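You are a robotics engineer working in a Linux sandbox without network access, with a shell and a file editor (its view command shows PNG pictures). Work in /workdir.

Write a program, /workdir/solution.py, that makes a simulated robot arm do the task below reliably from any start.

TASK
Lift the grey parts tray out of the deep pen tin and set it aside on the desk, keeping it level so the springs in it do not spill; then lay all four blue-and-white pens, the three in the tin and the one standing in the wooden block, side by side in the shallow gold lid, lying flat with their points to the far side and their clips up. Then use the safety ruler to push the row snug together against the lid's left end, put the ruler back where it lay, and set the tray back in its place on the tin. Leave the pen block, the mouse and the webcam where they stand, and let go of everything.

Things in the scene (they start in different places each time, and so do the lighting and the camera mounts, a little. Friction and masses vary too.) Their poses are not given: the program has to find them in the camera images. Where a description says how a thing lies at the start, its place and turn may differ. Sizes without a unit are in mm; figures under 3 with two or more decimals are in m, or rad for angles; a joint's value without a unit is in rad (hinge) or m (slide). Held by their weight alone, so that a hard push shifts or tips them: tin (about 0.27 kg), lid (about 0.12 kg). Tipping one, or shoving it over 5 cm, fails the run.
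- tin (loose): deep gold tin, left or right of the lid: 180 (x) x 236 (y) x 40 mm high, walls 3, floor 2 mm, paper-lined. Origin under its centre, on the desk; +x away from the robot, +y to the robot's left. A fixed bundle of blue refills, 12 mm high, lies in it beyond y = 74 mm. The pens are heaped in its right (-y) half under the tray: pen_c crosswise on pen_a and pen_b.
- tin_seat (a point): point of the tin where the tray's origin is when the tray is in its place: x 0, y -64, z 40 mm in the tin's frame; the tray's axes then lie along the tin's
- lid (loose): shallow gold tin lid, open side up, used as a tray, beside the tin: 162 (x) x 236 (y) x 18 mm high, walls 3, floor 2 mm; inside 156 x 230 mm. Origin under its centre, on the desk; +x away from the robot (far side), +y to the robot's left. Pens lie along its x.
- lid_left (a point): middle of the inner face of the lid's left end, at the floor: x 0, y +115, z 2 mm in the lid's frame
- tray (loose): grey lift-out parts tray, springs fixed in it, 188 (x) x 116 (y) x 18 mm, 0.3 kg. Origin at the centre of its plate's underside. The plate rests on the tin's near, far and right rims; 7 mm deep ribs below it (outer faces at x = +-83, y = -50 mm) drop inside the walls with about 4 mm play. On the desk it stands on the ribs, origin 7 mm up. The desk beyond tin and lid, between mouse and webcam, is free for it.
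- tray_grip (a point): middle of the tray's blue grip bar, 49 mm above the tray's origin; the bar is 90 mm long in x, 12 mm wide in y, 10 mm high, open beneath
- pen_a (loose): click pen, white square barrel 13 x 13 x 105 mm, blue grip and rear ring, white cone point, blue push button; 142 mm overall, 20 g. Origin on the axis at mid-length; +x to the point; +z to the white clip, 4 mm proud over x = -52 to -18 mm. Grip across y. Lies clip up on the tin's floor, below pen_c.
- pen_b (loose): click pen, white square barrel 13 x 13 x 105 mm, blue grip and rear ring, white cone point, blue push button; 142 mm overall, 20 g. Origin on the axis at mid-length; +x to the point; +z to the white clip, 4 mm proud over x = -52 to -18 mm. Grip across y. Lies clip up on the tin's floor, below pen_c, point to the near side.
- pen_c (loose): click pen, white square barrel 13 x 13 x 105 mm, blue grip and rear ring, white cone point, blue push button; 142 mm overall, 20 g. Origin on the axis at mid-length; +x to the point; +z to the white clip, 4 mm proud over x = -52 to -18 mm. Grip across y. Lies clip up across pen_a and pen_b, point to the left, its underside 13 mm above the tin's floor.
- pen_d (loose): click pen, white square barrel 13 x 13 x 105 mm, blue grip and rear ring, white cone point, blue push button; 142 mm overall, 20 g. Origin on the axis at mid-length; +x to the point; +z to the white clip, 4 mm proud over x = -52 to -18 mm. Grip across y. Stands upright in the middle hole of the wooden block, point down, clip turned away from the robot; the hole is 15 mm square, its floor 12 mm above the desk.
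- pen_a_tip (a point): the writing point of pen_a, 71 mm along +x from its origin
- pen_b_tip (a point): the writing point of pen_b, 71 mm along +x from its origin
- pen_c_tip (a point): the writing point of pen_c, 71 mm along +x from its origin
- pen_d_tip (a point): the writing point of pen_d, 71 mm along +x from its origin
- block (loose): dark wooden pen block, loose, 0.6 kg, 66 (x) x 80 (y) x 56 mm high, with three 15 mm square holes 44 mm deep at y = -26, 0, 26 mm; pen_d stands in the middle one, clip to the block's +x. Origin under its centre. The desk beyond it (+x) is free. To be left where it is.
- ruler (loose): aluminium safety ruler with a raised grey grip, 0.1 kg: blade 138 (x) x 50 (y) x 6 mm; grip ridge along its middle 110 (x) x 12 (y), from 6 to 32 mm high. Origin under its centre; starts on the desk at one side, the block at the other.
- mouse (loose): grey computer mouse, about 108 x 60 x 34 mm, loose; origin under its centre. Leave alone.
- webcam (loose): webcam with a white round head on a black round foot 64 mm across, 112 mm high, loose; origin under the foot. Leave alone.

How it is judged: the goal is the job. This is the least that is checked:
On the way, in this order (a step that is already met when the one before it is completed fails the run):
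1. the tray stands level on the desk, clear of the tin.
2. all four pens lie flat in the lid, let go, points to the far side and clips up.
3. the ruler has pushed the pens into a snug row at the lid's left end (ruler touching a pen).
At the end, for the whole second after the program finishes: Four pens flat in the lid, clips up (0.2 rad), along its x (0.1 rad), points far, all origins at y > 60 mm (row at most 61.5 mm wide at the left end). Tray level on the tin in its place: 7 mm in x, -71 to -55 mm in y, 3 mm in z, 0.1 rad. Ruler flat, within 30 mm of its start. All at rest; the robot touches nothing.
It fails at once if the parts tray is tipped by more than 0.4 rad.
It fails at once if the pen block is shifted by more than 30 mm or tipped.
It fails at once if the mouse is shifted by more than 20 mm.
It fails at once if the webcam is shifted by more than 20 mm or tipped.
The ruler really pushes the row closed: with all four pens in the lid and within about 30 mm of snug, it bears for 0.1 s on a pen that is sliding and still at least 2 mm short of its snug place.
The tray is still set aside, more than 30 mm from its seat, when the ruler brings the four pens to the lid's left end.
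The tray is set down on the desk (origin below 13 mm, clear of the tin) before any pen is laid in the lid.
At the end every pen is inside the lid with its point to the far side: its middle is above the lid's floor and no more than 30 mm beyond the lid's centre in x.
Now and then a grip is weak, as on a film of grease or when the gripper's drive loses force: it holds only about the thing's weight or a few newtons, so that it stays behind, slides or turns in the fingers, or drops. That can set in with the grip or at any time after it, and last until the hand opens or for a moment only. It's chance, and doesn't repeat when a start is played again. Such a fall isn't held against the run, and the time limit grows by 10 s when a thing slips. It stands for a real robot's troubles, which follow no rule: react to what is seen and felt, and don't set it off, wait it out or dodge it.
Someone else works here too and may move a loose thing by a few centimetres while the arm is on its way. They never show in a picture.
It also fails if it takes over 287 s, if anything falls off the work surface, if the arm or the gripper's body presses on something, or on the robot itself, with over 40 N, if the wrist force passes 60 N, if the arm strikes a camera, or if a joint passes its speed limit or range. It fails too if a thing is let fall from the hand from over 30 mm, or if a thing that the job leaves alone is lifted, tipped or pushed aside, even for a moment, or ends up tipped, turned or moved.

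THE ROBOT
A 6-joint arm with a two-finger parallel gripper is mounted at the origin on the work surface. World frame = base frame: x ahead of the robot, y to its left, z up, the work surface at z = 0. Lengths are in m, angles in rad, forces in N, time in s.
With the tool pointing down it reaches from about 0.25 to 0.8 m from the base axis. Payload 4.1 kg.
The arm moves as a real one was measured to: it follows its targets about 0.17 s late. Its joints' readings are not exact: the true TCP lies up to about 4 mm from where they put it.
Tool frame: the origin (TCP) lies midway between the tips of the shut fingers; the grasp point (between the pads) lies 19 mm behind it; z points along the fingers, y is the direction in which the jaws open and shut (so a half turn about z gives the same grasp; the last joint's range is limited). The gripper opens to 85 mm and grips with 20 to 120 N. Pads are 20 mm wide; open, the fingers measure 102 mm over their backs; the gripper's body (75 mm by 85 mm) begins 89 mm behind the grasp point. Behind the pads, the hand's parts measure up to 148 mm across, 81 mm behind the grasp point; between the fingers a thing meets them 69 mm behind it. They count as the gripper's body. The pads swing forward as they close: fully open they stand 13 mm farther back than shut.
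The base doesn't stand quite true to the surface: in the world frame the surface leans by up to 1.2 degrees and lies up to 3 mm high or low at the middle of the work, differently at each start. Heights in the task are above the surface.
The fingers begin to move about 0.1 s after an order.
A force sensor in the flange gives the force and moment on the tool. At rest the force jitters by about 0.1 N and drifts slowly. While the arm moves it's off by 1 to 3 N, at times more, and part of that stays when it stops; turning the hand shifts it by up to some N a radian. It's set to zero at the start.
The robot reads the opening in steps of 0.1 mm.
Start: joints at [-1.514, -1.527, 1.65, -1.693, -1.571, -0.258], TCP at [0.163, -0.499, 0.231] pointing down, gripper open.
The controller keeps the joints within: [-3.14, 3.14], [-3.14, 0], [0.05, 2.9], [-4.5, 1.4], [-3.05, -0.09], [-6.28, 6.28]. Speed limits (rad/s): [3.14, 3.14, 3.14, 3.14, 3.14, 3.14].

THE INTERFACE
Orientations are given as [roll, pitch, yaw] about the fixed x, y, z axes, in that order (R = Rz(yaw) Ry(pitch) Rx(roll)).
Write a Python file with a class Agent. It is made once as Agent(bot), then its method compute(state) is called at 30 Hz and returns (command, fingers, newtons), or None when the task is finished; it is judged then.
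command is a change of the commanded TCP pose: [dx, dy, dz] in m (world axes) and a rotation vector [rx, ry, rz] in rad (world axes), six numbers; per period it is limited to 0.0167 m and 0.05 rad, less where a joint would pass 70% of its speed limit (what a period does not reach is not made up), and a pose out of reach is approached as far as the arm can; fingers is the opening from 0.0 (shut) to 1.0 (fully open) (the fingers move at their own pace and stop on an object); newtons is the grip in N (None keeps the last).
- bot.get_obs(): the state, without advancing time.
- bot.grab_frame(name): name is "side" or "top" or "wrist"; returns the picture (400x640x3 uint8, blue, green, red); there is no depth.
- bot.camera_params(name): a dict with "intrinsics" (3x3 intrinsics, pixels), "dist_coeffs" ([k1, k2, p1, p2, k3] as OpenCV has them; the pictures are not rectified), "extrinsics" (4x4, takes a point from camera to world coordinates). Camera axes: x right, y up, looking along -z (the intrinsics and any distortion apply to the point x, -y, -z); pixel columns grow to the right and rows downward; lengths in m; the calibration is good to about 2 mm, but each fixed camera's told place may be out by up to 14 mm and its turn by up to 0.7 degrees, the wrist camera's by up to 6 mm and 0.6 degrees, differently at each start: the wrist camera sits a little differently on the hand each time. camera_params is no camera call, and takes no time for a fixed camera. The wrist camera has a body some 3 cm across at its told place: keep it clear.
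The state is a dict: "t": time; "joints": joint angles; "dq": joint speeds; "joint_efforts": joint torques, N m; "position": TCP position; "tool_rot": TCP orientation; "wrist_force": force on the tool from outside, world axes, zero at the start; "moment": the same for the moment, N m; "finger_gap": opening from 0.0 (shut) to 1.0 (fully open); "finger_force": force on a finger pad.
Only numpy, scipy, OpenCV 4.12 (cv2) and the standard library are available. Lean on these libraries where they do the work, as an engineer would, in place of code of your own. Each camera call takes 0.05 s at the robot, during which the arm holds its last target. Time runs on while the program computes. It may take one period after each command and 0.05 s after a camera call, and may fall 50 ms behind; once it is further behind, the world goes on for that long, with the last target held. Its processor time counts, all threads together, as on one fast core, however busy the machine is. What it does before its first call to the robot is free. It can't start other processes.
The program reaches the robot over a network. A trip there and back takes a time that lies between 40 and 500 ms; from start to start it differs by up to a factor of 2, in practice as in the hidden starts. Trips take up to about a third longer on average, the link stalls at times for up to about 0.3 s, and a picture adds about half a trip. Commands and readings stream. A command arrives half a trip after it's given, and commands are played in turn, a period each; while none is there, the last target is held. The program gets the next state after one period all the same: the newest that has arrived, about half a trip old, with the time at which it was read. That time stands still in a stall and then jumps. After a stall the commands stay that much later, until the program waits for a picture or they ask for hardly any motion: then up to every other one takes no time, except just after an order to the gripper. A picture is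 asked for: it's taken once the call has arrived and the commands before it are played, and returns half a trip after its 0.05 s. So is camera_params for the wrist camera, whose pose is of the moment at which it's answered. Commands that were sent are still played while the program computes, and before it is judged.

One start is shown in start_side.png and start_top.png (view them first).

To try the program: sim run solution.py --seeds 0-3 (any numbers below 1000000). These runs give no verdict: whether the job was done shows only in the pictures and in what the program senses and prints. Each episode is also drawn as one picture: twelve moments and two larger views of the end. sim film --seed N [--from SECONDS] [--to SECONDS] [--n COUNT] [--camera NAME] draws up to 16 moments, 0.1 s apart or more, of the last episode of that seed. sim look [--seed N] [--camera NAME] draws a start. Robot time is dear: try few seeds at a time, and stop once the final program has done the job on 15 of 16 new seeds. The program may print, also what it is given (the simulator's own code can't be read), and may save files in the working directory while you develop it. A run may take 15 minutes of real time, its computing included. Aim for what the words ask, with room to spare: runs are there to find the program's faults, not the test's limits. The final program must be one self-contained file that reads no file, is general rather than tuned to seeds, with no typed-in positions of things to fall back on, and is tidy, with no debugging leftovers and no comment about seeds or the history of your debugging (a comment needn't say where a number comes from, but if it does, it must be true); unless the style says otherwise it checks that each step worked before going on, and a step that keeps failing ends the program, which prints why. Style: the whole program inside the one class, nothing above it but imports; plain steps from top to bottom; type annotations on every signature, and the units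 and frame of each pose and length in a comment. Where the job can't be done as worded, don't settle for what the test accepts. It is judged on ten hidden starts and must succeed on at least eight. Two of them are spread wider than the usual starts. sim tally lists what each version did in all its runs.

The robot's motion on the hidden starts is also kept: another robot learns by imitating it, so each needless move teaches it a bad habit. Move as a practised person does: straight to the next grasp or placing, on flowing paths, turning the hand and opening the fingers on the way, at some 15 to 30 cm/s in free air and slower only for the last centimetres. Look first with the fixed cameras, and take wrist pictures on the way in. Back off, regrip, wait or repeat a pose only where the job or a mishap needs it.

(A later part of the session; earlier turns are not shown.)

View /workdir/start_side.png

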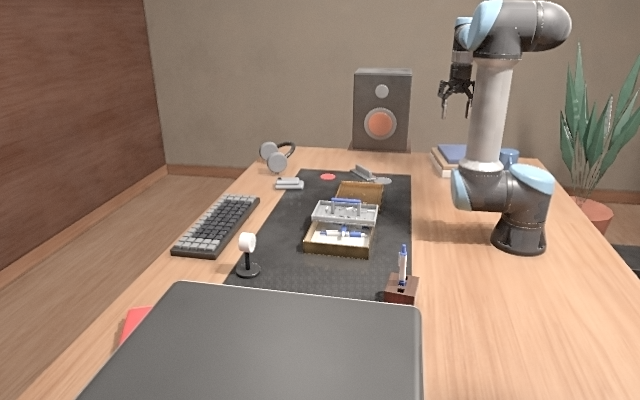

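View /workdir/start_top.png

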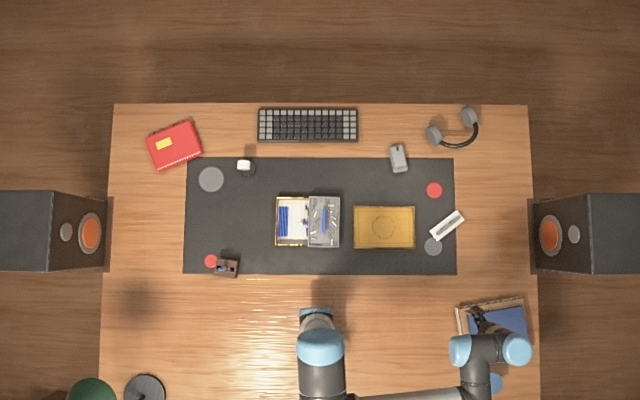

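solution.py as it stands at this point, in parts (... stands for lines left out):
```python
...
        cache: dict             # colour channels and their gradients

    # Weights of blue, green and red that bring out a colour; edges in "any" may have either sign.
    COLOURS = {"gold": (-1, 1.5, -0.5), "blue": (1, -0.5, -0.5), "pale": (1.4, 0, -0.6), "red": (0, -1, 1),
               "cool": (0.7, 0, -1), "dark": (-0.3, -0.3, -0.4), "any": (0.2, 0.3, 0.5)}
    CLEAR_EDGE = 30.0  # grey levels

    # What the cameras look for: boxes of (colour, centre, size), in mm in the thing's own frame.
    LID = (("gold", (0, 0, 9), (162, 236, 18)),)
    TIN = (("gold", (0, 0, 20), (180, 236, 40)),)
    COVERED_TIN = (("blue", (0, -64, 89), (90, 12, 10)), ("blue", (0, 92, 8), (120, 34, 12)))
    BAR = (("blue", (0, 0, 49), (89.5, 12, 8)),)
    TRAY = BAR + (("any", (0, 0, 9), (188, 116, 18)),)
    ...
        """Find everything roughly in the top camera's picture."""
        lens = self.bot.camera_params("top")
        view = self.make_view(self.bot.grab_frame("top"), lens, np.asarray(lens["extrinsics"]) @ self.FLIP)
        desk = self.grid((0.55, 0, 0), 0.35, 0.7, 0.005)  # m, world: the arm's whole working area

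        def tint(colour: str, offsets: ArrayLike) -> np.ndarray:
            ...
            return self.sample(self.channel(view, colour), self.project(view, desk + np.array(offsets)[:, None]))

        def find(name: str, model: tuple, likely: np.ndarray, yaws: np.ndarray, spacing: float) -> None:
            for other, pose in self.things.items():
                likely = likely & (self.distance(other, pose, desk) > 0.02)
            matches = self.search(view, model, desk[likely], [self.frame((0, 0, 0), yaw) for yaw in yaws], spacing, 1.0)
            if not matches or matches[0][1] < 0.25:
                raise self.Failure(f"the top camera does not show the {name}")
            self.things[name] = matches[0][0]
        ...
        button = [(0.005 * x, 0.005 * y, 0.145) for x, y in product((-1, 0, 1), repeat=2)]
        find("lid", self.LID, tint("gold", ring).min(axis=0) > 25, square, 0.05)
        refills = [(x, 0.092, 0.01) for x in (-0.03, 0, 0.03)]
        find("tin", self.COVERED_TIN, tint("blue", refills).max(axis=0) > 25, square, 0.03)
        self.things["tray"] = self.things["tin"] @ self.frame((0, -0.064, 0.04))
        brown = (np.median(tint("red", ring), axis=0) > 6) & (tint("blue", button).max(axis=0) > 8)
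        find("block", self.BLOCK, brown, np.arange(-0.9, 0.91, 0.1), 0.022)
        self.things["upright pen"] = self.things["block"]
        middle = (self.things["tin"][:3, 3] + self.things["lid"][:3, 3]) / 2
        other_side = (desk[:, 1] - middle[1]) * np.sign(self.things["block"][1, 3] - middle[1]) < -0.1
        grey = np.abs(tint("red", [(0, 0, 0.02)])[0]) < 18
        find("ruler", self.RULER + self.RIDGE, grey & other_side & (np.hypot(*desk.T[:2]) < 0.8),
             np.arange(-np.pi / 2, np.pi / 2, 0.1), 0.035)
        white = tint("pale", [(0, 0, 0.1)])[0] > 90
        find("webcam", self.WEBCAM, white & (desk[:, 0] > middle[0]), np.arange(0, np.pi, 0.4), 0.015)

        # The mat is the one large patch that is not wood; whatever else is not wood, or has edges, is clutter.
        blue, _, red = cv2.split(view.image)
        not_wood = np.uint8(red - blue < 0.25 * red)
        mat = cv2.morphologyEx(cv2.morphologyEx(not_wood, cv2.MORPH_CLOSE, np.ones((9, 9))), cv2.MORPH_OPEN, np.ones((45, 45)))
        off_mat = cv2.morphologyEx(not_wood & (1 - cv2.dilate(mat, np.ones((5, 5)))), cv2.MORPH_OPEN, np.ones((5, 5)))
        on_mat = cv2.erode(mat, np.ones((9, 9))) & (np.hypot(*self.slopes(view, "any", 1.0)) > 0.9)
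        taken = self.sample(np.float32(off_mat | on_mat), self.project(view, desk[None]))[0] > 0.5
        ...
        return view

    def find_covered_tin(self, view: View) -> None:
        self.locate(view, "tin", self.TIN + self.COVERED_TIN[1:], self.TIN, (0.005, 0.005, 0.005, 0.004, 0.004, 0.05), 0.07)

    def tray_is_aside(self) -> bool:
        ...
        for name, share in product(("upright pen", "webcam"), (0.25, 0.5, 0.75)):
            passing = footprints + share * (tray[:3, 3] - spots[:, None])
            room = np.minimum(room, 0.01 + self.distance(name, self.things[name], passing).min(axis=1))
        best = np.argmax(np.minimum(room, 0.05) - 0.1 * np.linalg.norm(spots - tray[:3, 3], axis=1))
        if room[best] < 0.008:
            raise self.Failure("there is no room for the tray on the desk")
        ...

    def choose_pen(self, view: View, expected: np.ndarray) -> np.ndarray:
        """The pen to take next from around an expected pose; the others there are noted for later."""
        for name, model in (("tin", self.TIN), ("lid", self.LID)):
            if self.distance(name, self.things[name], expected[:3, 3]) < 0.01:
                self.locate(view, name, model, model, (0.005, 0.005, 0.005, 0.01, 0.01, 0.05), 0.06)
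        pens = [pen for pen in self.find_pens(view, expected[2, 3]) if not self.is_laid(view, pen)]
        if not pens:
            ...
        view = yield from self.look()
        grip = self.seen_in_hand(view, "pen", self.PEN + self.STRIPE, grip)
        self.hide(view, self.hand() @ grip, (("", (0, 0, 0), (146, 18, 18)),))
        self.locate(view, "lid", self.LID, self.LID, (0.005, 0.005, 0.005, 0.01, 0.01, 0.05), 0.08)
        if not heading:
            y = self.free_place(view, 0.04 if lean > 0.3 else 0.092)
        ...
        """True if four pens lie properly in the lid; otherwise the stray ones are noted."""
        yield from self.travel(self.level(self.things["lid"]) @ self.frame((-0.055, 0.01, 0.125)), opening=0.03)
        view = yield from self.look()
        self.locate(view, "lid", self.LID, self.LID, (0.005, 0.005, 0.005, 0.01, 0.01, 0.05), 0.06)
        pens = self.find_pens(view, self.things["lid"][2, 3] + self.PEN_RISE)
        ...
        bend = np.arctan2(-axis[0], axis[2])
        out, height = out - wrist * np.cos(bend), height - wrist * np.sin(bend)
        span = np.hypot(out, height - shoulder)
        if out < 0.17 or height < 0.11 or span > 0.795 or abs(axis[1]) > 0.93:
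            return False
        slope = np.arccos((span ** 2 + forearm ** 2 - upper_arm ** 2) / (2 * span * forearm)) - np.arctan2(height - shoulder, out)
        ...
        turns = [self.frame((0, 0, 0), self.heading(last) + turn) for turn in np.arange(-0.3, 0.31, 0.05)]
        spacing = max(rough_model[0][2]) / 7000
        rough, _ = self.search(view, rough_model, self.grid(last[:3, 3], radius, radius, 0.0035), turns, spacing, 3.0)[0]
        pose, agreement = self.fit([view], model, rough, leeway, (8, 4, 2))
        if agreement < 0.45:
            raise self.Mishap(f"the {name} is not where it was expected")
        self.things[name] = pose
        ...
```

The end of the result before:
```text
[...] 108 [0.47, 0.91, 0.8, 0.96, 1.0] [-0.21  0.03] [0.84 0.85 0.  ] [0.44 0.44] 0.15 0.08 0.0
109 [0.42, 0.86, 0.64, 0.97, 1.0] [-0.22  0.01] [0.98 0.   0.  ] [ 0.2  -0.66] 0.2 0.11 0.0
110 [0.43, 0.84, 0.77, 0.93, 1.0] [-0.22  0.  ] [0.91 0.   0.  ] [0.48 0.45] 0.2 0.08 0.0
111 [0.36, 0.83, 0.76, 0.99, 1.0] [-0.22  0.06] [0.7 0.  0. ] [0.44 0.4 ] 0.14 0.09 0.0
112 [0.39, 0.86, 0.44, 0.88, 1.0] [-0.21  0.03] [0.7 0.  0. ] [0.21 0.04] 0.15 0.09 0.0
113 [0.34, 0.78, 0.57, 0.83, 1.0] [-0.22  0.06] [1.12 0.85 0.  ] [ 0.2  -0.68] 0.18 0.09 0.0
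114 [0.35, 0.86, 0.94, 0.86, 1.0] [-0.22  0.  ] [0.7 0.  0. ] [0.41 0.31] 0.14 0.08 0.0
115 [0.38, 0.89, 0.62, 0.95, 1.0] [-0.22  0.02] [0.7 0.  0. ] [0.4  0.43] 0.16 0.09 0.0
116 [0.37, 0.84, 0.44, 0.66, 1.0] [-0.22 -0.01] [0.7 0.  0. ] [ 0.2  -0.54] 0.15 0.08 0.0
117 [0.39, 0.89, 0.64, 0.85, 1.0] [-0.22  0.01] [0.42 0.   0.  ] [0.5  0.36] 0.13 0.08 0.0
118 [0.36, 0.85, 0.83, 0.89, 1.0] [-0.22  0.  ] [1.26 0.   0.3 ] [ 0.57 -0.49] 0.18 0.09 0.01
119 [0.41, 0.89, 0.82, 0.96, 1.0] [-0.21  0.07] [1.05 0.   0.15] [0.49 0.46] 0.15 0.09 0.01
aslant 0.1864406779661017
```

View /workdir/m1.png

```bash
cd /workdir; python3 -c "
import cv2,numpy as np
from solution import Agent
ims=[]
for s in (71,86,31,3,41,44):
  im=cv2.imread(f'top/{s}.png')[140:320,160:480];f=im.astype(np.float32)
  g=f@[-1,1.5,-.5];l=f@[.2,.3,.5]
  ims.append(np.hstack([im]+[cv2.cvtColor(np.uint8(np.clip(x,0,255)),cv2.COLOR_GRAY2BGR) for x in (g*160/(l+30)*2+60,(f@[0,-1,1])*160/(l+30)*2+60)]))
cv2.imwrite('m.png',cv2.resize(np.vstack(ims),None,fx=1.8,fy=1.8))"
```

View /workdir/m.png

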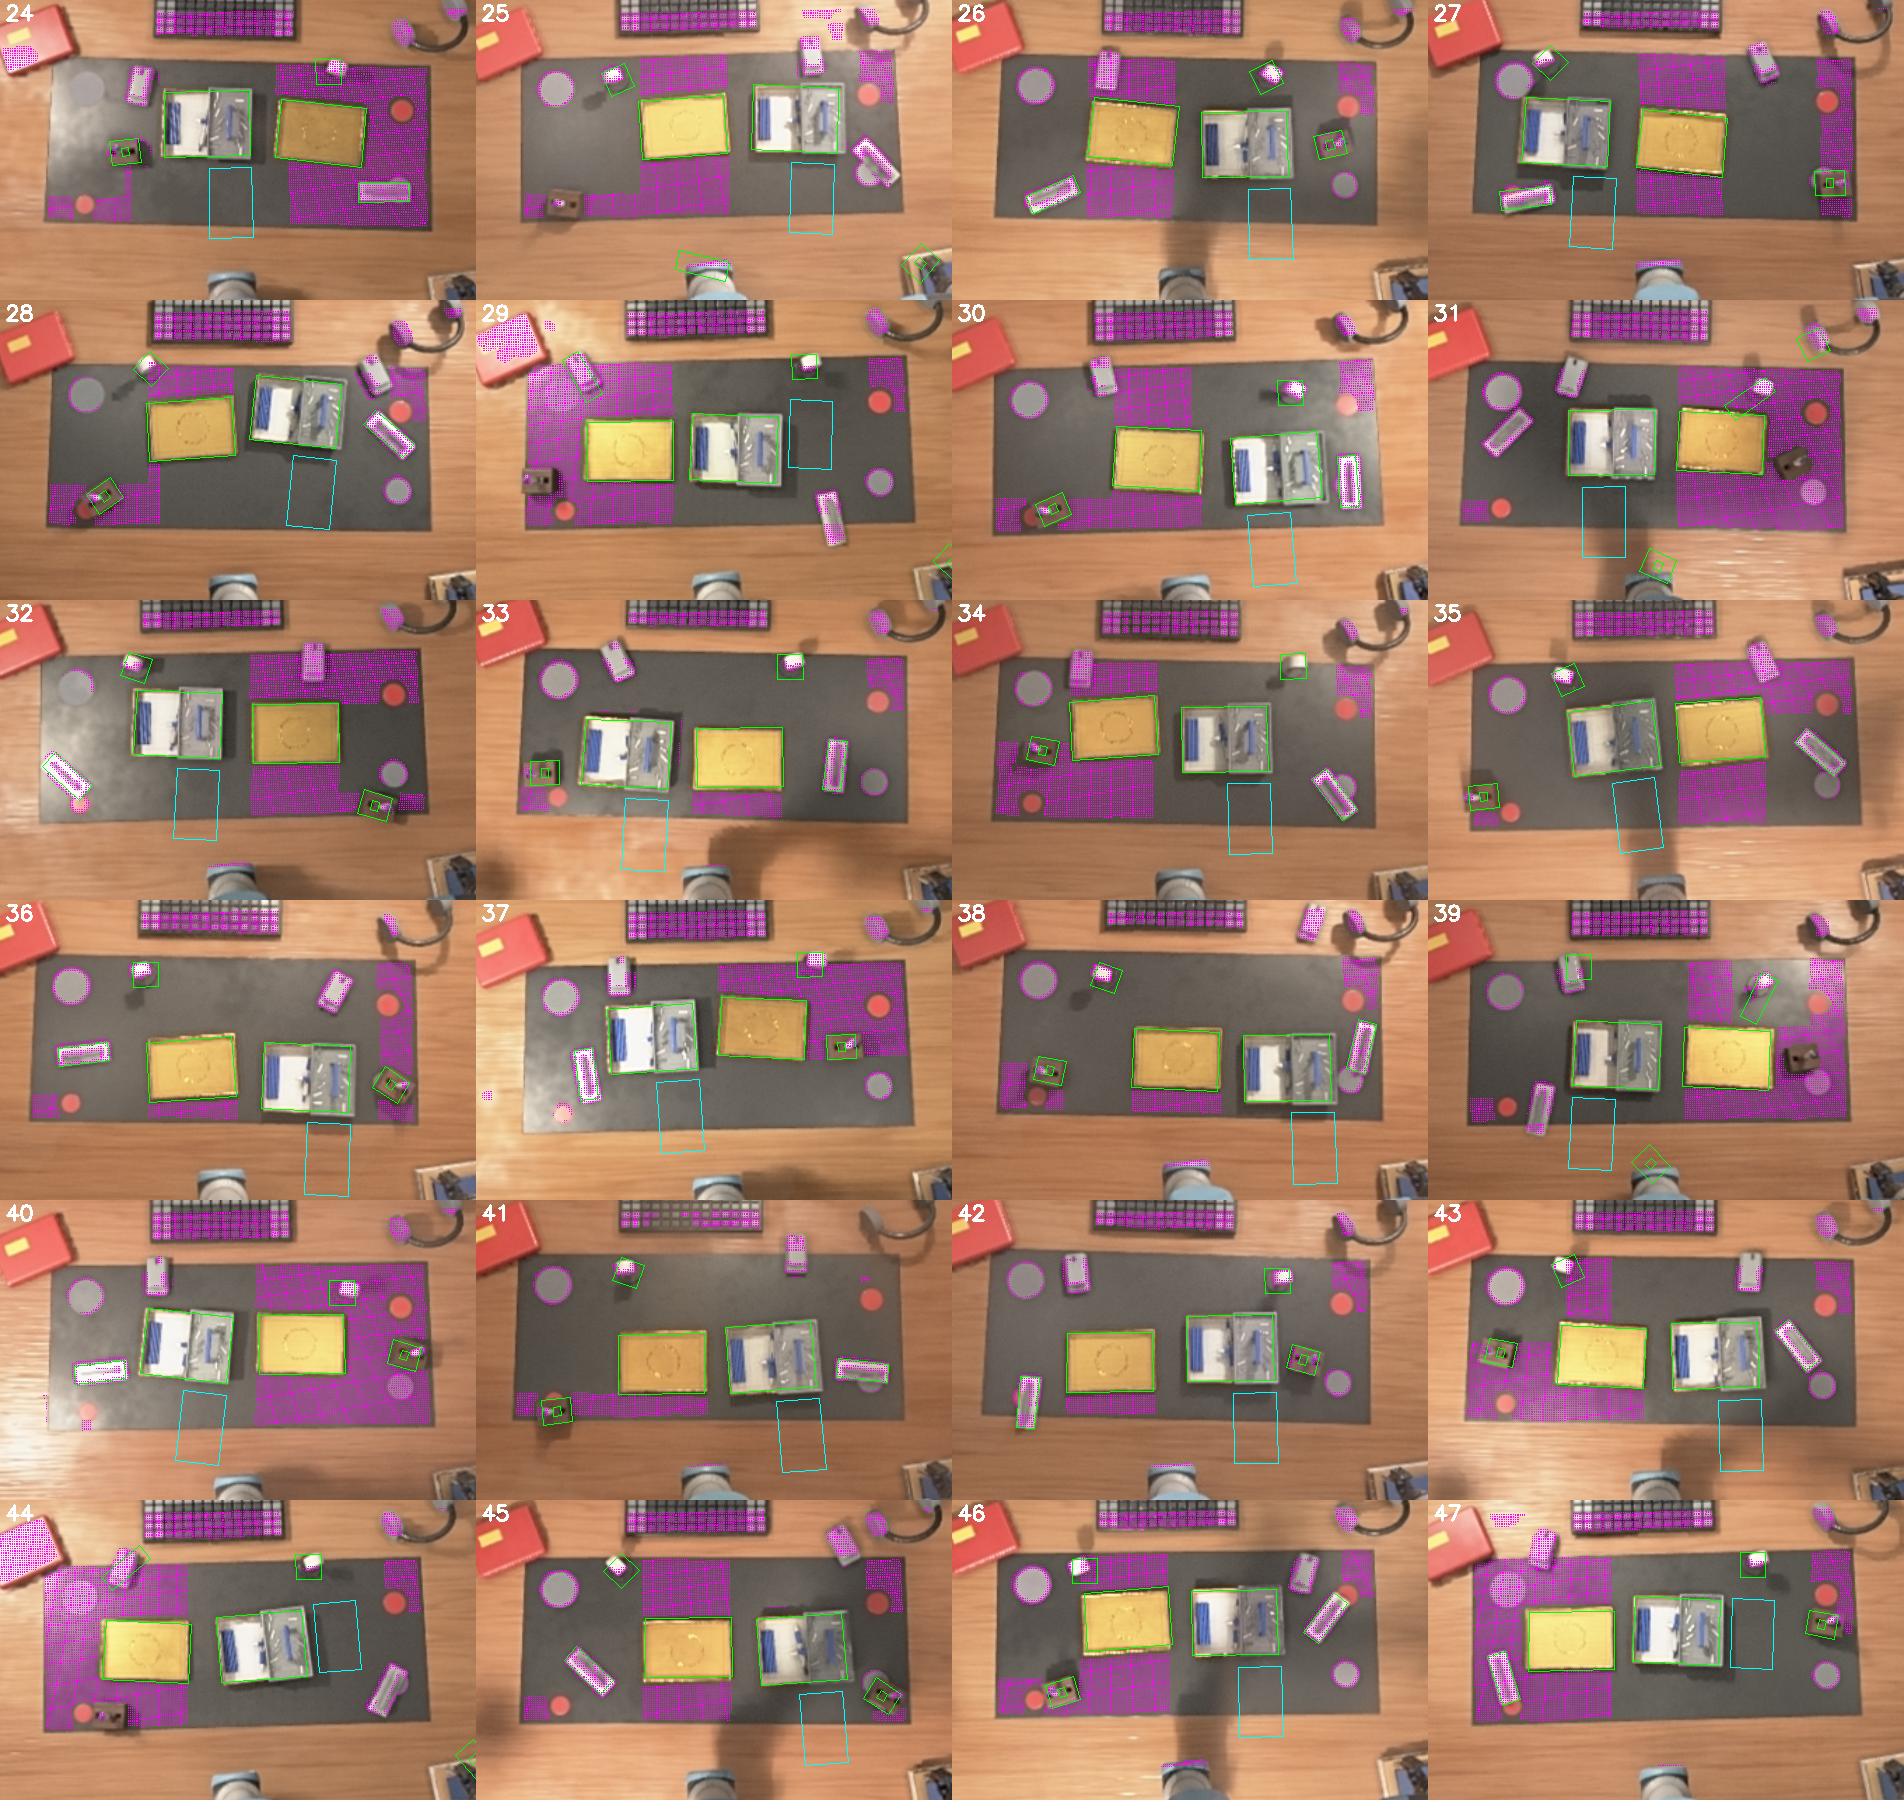

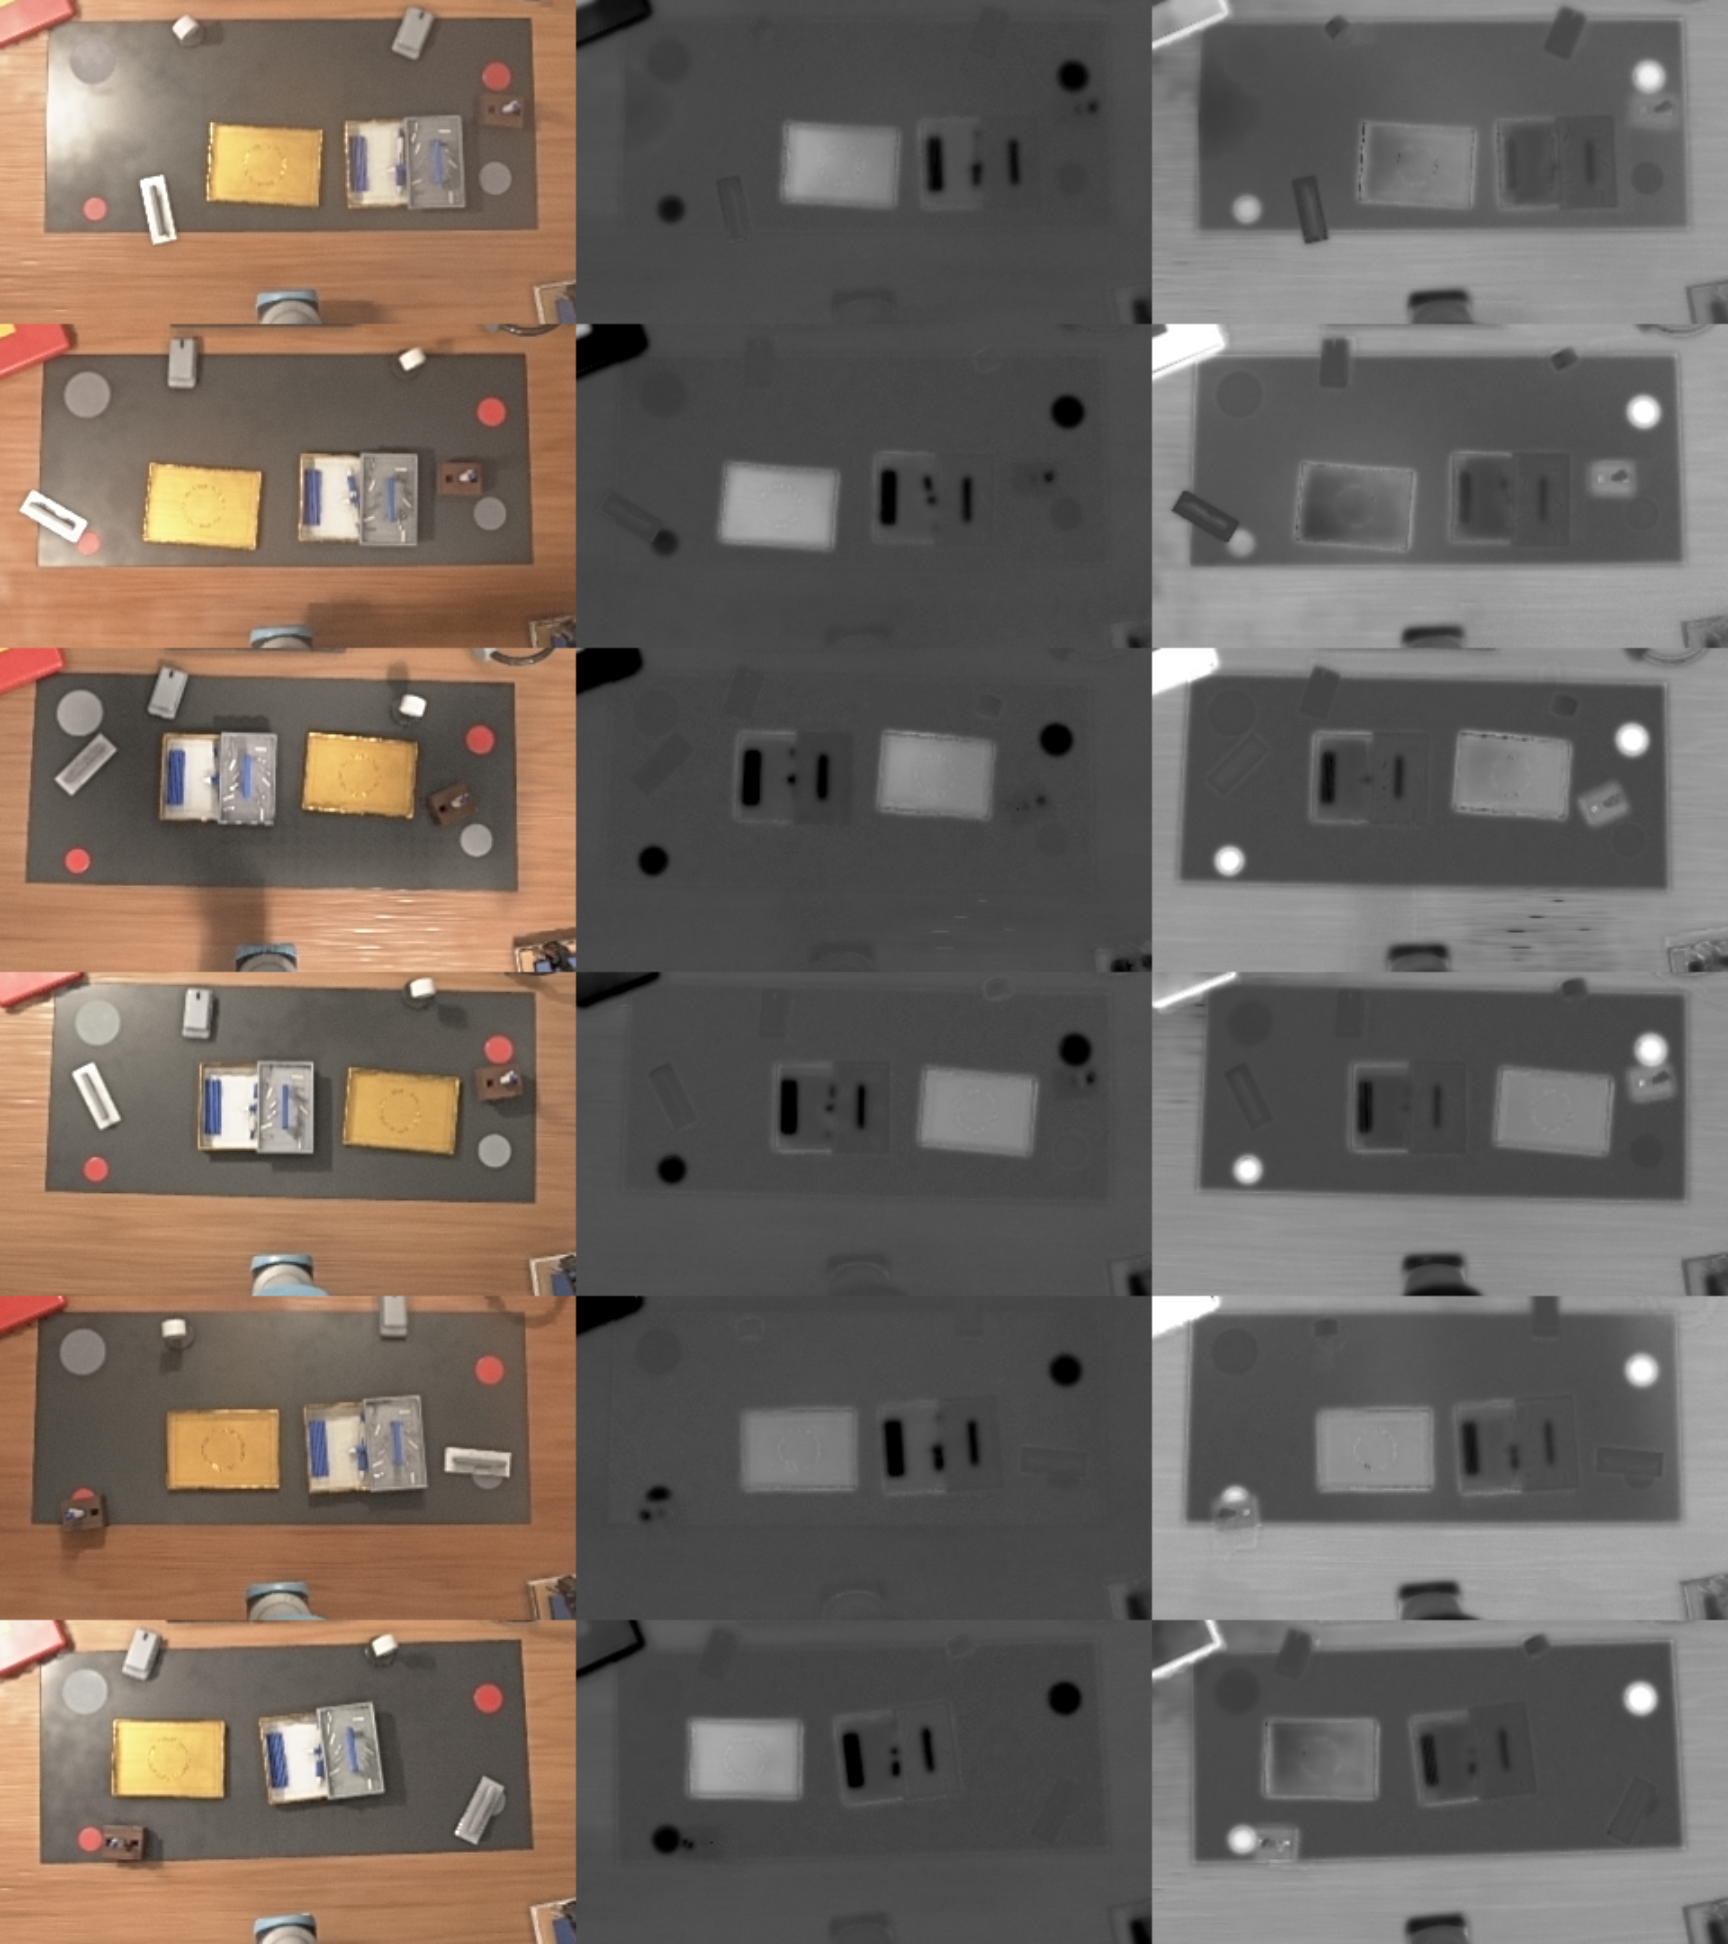

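```bash
cd /workdir; python3 - <<'E'
s=open('solution.py').read()
def rep(a,b,n=1):
    global s
    assert s.count(a)>=1,a
    s=s.replace(a,b)
rep('''    COLOURS = {"gold": (-1, 1.5, -0.5), "blue": (1, -0.5, -0.5), "pale": (1.4, 0, -0.6), "red": (0, -1, 1),
               "cool": (0.7, 0, -1), "dark": (-0.3, -0.3, -0.4), "any": (0.2, 0.3, 0.5)}''',
'''    COLOURS = {"gold": (-1, 1.5, -0.5), "shiny": (-0.4, 0.9, 0.1), "blue": (1, -0.5, -0.5), "red": (0, -1, 1),
               "pale": (1.4, 0, -0.6), "cool": (0.7, 0, -1), "dark": (-0.3, -0.3, -0.4), "any": (0.2, 0.3, 0.5)}''')
rep('''    TIN = (("gold", (0, 0, 20), (180, 236, 40)),)
''','''    LID_RIM = (("shiny", (0, 0, 18), (162, 236, 0)),)
    TIN = (("gold", (0, 0, 20), (180, 236, 40)),)
    TIN_RIM = (("shiny", (0, 0, 40), (180, 236, 0)),)
''')
rep('desk = self.grid((0.55, 0, 0), 0.35, 0.7, 0.005)','desk = self.grid((0.53, 0, 0), 0.37, 0.7, 0.005)')
rep('''            for other, pose in self.things.items():
                likely''','''            likely = likely & (desk[:, 0] > 0.25) & (np.hypot(*desk.T[:2]) < 0.88)
            for other, pose in self.things.items():
                likely''')
rep('matches[0][1] < 0.25','matches[0][1] < 0.2')
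rep('''tint("blue", refills).max(axis=0) > 25''','''tint("blue", refills).max(axis=0) > 10''')
rep('''        brown = (np.median(tint("red", ring), axis=0) > 6) & (tint("blue", button).max(axis=0) > 8)
        find("block", self.BLOCK, brown, np.arange(-0.9, 0.91, 0.1), 0.022)
        self.things["upright pen"] = self.things["block"]
        middle = (self.things["tin"][:3, 3] + self.things["lid"][:3, 3]) / 2
''','''        middle = (self.things["tin"][:3, 3] + self.things["lid"][:3, 3]) / 2
        redness = tint("red", ring) / (tint("any", ring) + 30)
        brown = np.sort(redness, axis=0)[1] > np.median(tint("red", ring) / (tint("any", ring) + 30)) * 0.5
        bluer = tint("blue", button).max(axis=0) > np.median(tint("blue", ring), axis=0) + 10
        find("block", self.BLOCK, brown & bluer, np.arange(-0.9, 0.91, 0.1), 0.022)
        self.things["upright pen"] = self.things["block"]
''')
rep('np.median(tint("red", ring) / (tint("any", ring) + 30)) * 0.5','0.11')
rep('np.abs(tint("red", [(0, 0, 0.02)])[0]) < 18','np.abs(tint("red", [(0, 0, 0.02)])[0]) < 30')
rep('''        mat = cv2.morphologyEx(cv2.morphologyEx(not_wood, cv2.MORPH_CLOSE, np.ones((9, 9))), cv2.MORPH_OPEN, np.ones((45, 45)))
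''','''        patches, _ = cv2.findContours(not_wood, cv2.RETR_EXTERNAL, cv2.CHAIN_APPROX_SIMPLE)
        mat = cv2.morphologyEx(cv2.fillPoly(not_wood.copy(), patches, 1), cv2.MORPH_OPEN, np.ones((45, 45)))
''')
rep('np.uint8(red - blue < 0.25 * red)','np.uint8(red - blue < 0.3 * red)')
rep('''        best = np.argmax(np.minimum(room, 0.05) - 0.1 * np.linalg.norm(spots - tray[:3, 3], axis=1))''',
'''        beyond = spots[:, 0] > tray[0, 3] + 0.15
        best = np.argmax(np.minimum(room, 0.04) + 0.012 * beyond - 0.1 * np.linalg.norm(spots - tray[:3, 3], axis=1))''')
rep('self.TIN + self.COVERED_TIN[1:], self.TIN,','self.TIN + self.COVERED_TIN[1:], self.TIN_RIM,')
rep('self.LID, self.LID,','self.LID, self.LID_RIM,')
rep('''        for name, model in (("tin", self.TIN), ("lid", self.LID)):''','''        for name, model, rim in (("tin", self.TIN, self.TIN_RIM), ("lid", self.LID, self.LID_RIM)):''')
rep('self.locate(view, name, model, model,','self.locate(view, name, model, rim,')
rep('''        pose, agreement = self.fit([view], model, rough, leeway, (8, 4, 2))
''','''        pose, agreement = self.fit([view], model, rough, leeway, (7, 4, 2))
''')
rep('height < 0.11','height < 0.125')
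open('solution.py','w').write(s)
E
OMP_NUM_THREADS=1 python3 tt.py 0 120 | awk '{print}' | cut -c1-90 | awk '/FAIL|aslant/ || $3+0<0.6 || $4+0<0.5 || $5+0<0.72 || $6+0<0.9'
```

View /workdir/m3.png

```text
0 FAIL the arm cannot reach both the upright pen and the lid [0.52, 0.86, 0.7, 0.46, 1.0]
1 FAIL the arm cannot reach both the upright pen and the lid [0.35, 0.88, 0.7, 0.61, 1.0]
3 FAIL the arm cannot reach both the upright pen and the lid [0.36, 0.77, 0.75, 0.98, 1.0]
7 FAIL the arm cannot reach both the upright pen and the lid [0.47, 0.89, 0.74, 0.41, 0.79
8 FAIL the arm cannot reach both the upright pen and the lid [0.42, 0.78, 0.72, 0.87, 1.0]
9 FAIL the arm cannot reach both the upright pen and the lid [0.41, 0.73, 0.71, 0.9, 1.0]
10 FAIL the arm cannot reach both the upright pen and the lid [0.48, 0.8, 0.73, 0.41, 1.0]
13 FAIL the arm cannot reach both the upright pen and the lid [0.35, 0.73, 0.61, 0.84, 0.9
14 FAIL the arm cannot reach both the upright pen and the lid [0.57, 0.82, 0.68, 0.42, 0.7
15 FAIL the arm cannot reach both the upright pen and the lid [0.44, 0.77, 0.67, 0.9, 1.0]
18 FAIL the arm cannot reach both the upright pen and the lid [0.37, 0.94, 0.71, 0.49, 1.0
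19 FAIL the arm cannot reach both the upright pen and the lid [0.4, 0.72, 0.65, 0.54, 0.99
20 FAIL the arm cannot reach both the upright pen and the lid [0.31, 0.82, 0.61, 0.92, 1.0
21 FAIL the arm cannot reach both the upright pen and the lid [0.45, 0.75, 0.69, 0.98, 1.0
22 FAIL the arm cannot reach both the upright pen and the lid [0.45, 0.85, 0.74, 0.99, 0.9
25 FAIL the arm cannot reach both the upright pen and the lid [0.5, 0.76, 0.7, 0.81, 1.0]
26 FAIL the arm cannot reach both the upright pen and the lid [0.35, 0.73, 0.69, 0.9, 1.0]
27 FAIL the arm cannot reach both the upright pen and the lid [0.44, 0.85, 0.7, 0.6, 0.99]
30 FAIL the arm cannot reach both the upright pen and the lid [0.43, 0.76, 0.7, 0.97, 1.0]
31 FAIL the arm cannot reach both the upright pen and the lid [0.36, 0.86, 0.61, 0.88, 1.0
32 FAIL the arm cannot reach both the upright pen and the lid [0.33, 0.78, 0.68, 0.9, 0.99
33 FAIL the arm cannot reach both the upright pen and the lid [0.45, 0.8, 0.71, 0.56, 1.0]
34 FAIL the arm cannot reach both the upright pen and the lid [0.31, 0.81, 0.61, 0.52, 0.9
35 FAIL the arm cannot reach both the upright pen and the lid [0.35, 0.82, 0.65, 0.51, 0.7
38 FAIL the arm cannot reach both the upright pen and the lid [0.38, 0.8, 0.73, 0.9, 1.0]
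39 [0.45, 0.77, 0.65, 0.84, 0.78] [ 0.2  -0.04] [0.7 0.  0. ] [ 0.49 -0.38] 0.19 0.1 0.0
40 FAIL the arm cannot reach both the upright pen and the lid [0.4, 0.72, 0.67, 0.83, 1.0]
41 FAIL the arm cannot reach both the upright pen and the lid [0.27, 0.84, 0.59, 0.44, 0.8
45 FAIL the arm cannot reach both the upright pen and the lid [0.38, 0.83, 0.72, 0.93, 1.0
49 FAIL the arm cannot reach both the upright pen and the lid [0.42, 0.75, 0.67, 0.95, 0.9
51 FAIL the arm cannot reach both the upright pen and the lid [0.5, 0.83, 0.77, 0.96, 1.0]
53 FAIL the arm cannot reach both the upright pen and the lid [0.51, 0.78, 0.64, 0.9, 1.0]
56 FAIL the arm cannot reach both the upright pen and the lid [0.46, 0.84, 0.69, 0.58, 1.0
58 FAIL the arm cannot reach both the upright pen and the lid [0.36, 0.76, 0.63, 0.63, 1.0
59 FAIL the arm cannot reach both the upright pen and the lid [0.4, 0.85, 0.72, 0.92, 1.0]
63 FAIL the arm cannot reach both the upright pen and the lid [0.34, 0.79, 0.71, 0.96, 0.9
65 FAIL the arm cannot reach both the upright pen and the lid [0.34, 0.84, 0.63, 0.49, 1.0
68 FAIL the arm cannot reach both the upright pen and the lid [0.36, 0.84, 0.64, 0.97, 1.0
71 FAIL the arm cannot reach both the upright pen and the lid [0.35, 0.51, 0.7, 0.99, 0.98
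76 FAIL the arm cannot reach both the upright pen and the lid [0.42, 0.84, 0.63, 0.51, 0.8
79 FAIL the arm cannot reach both the upright pen and the lid [0.3, 0.79, 0.64, 0.46, 0.79
81 FAIL the arm cannot reach both the upright pen and the lid [0.36, 0.71, 0.65, 0.59, 1.0
82 FAIL the arm cannot reach both the upright pen and the lid [0.42, 0.85, 0.65, 0.52, 1.0
85 FAIL the arm cannot reach both the upright pen and the lid [0.41, 0.78, 0.67, 0.52, 0.7
86 FAIL the arm cannot reach both the upright pen and the lid [0.43, 0.67, 0.62, 0.95, 1.0
88 [0.41, 0.85, 0.64, 0.66, 0.99] [0.2 0. ] [0.7 0.  0. ] [0.41 0.4 ] 0.2 0.09 0.0
92 FAIL the arm cannot reach both the upright pen and the lid [0.39, 0.8, 0.71, 1.0, 1.0]
95 FAIL the arm cannot reach both the upright pen and the lid [0.35, 0.84, 0.57, 1.0, 1.0]
99 FAIL the arm cannot reach both the upright pen and the lid [0.37, 0.76, 0.71, 0.92, 1.0
103 FAIL the arm cannot reach both the upright pen and the lid [0.36, 0.85, 0.73, 0.93, 1.
105 FAIL the arm cannot reach both the upright pen and the lid [0.49, 0.87, 0.74, 0.84, 1.
109 FAIL the arm cannot reach both the upright pen and the lid [0.42, 0.84, 0.61, 0.97, 1.
110 [0.43, 0.84, 0.77, 0.93, 0.85] [-0.2  0. ] [0.91 0.   0.  ] [0.48 0.45] 0.23 0.1 0.0
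115 FAIL the arm cannot reach both the upright pen and the lid [0.38, 0.89, 0.84, 0.59, 1.
117 FAIL the arm cannot reach both the upright pen and the lid [0.39, 0.89, 0.75, 0.85, 1.
aslant 0.25
```

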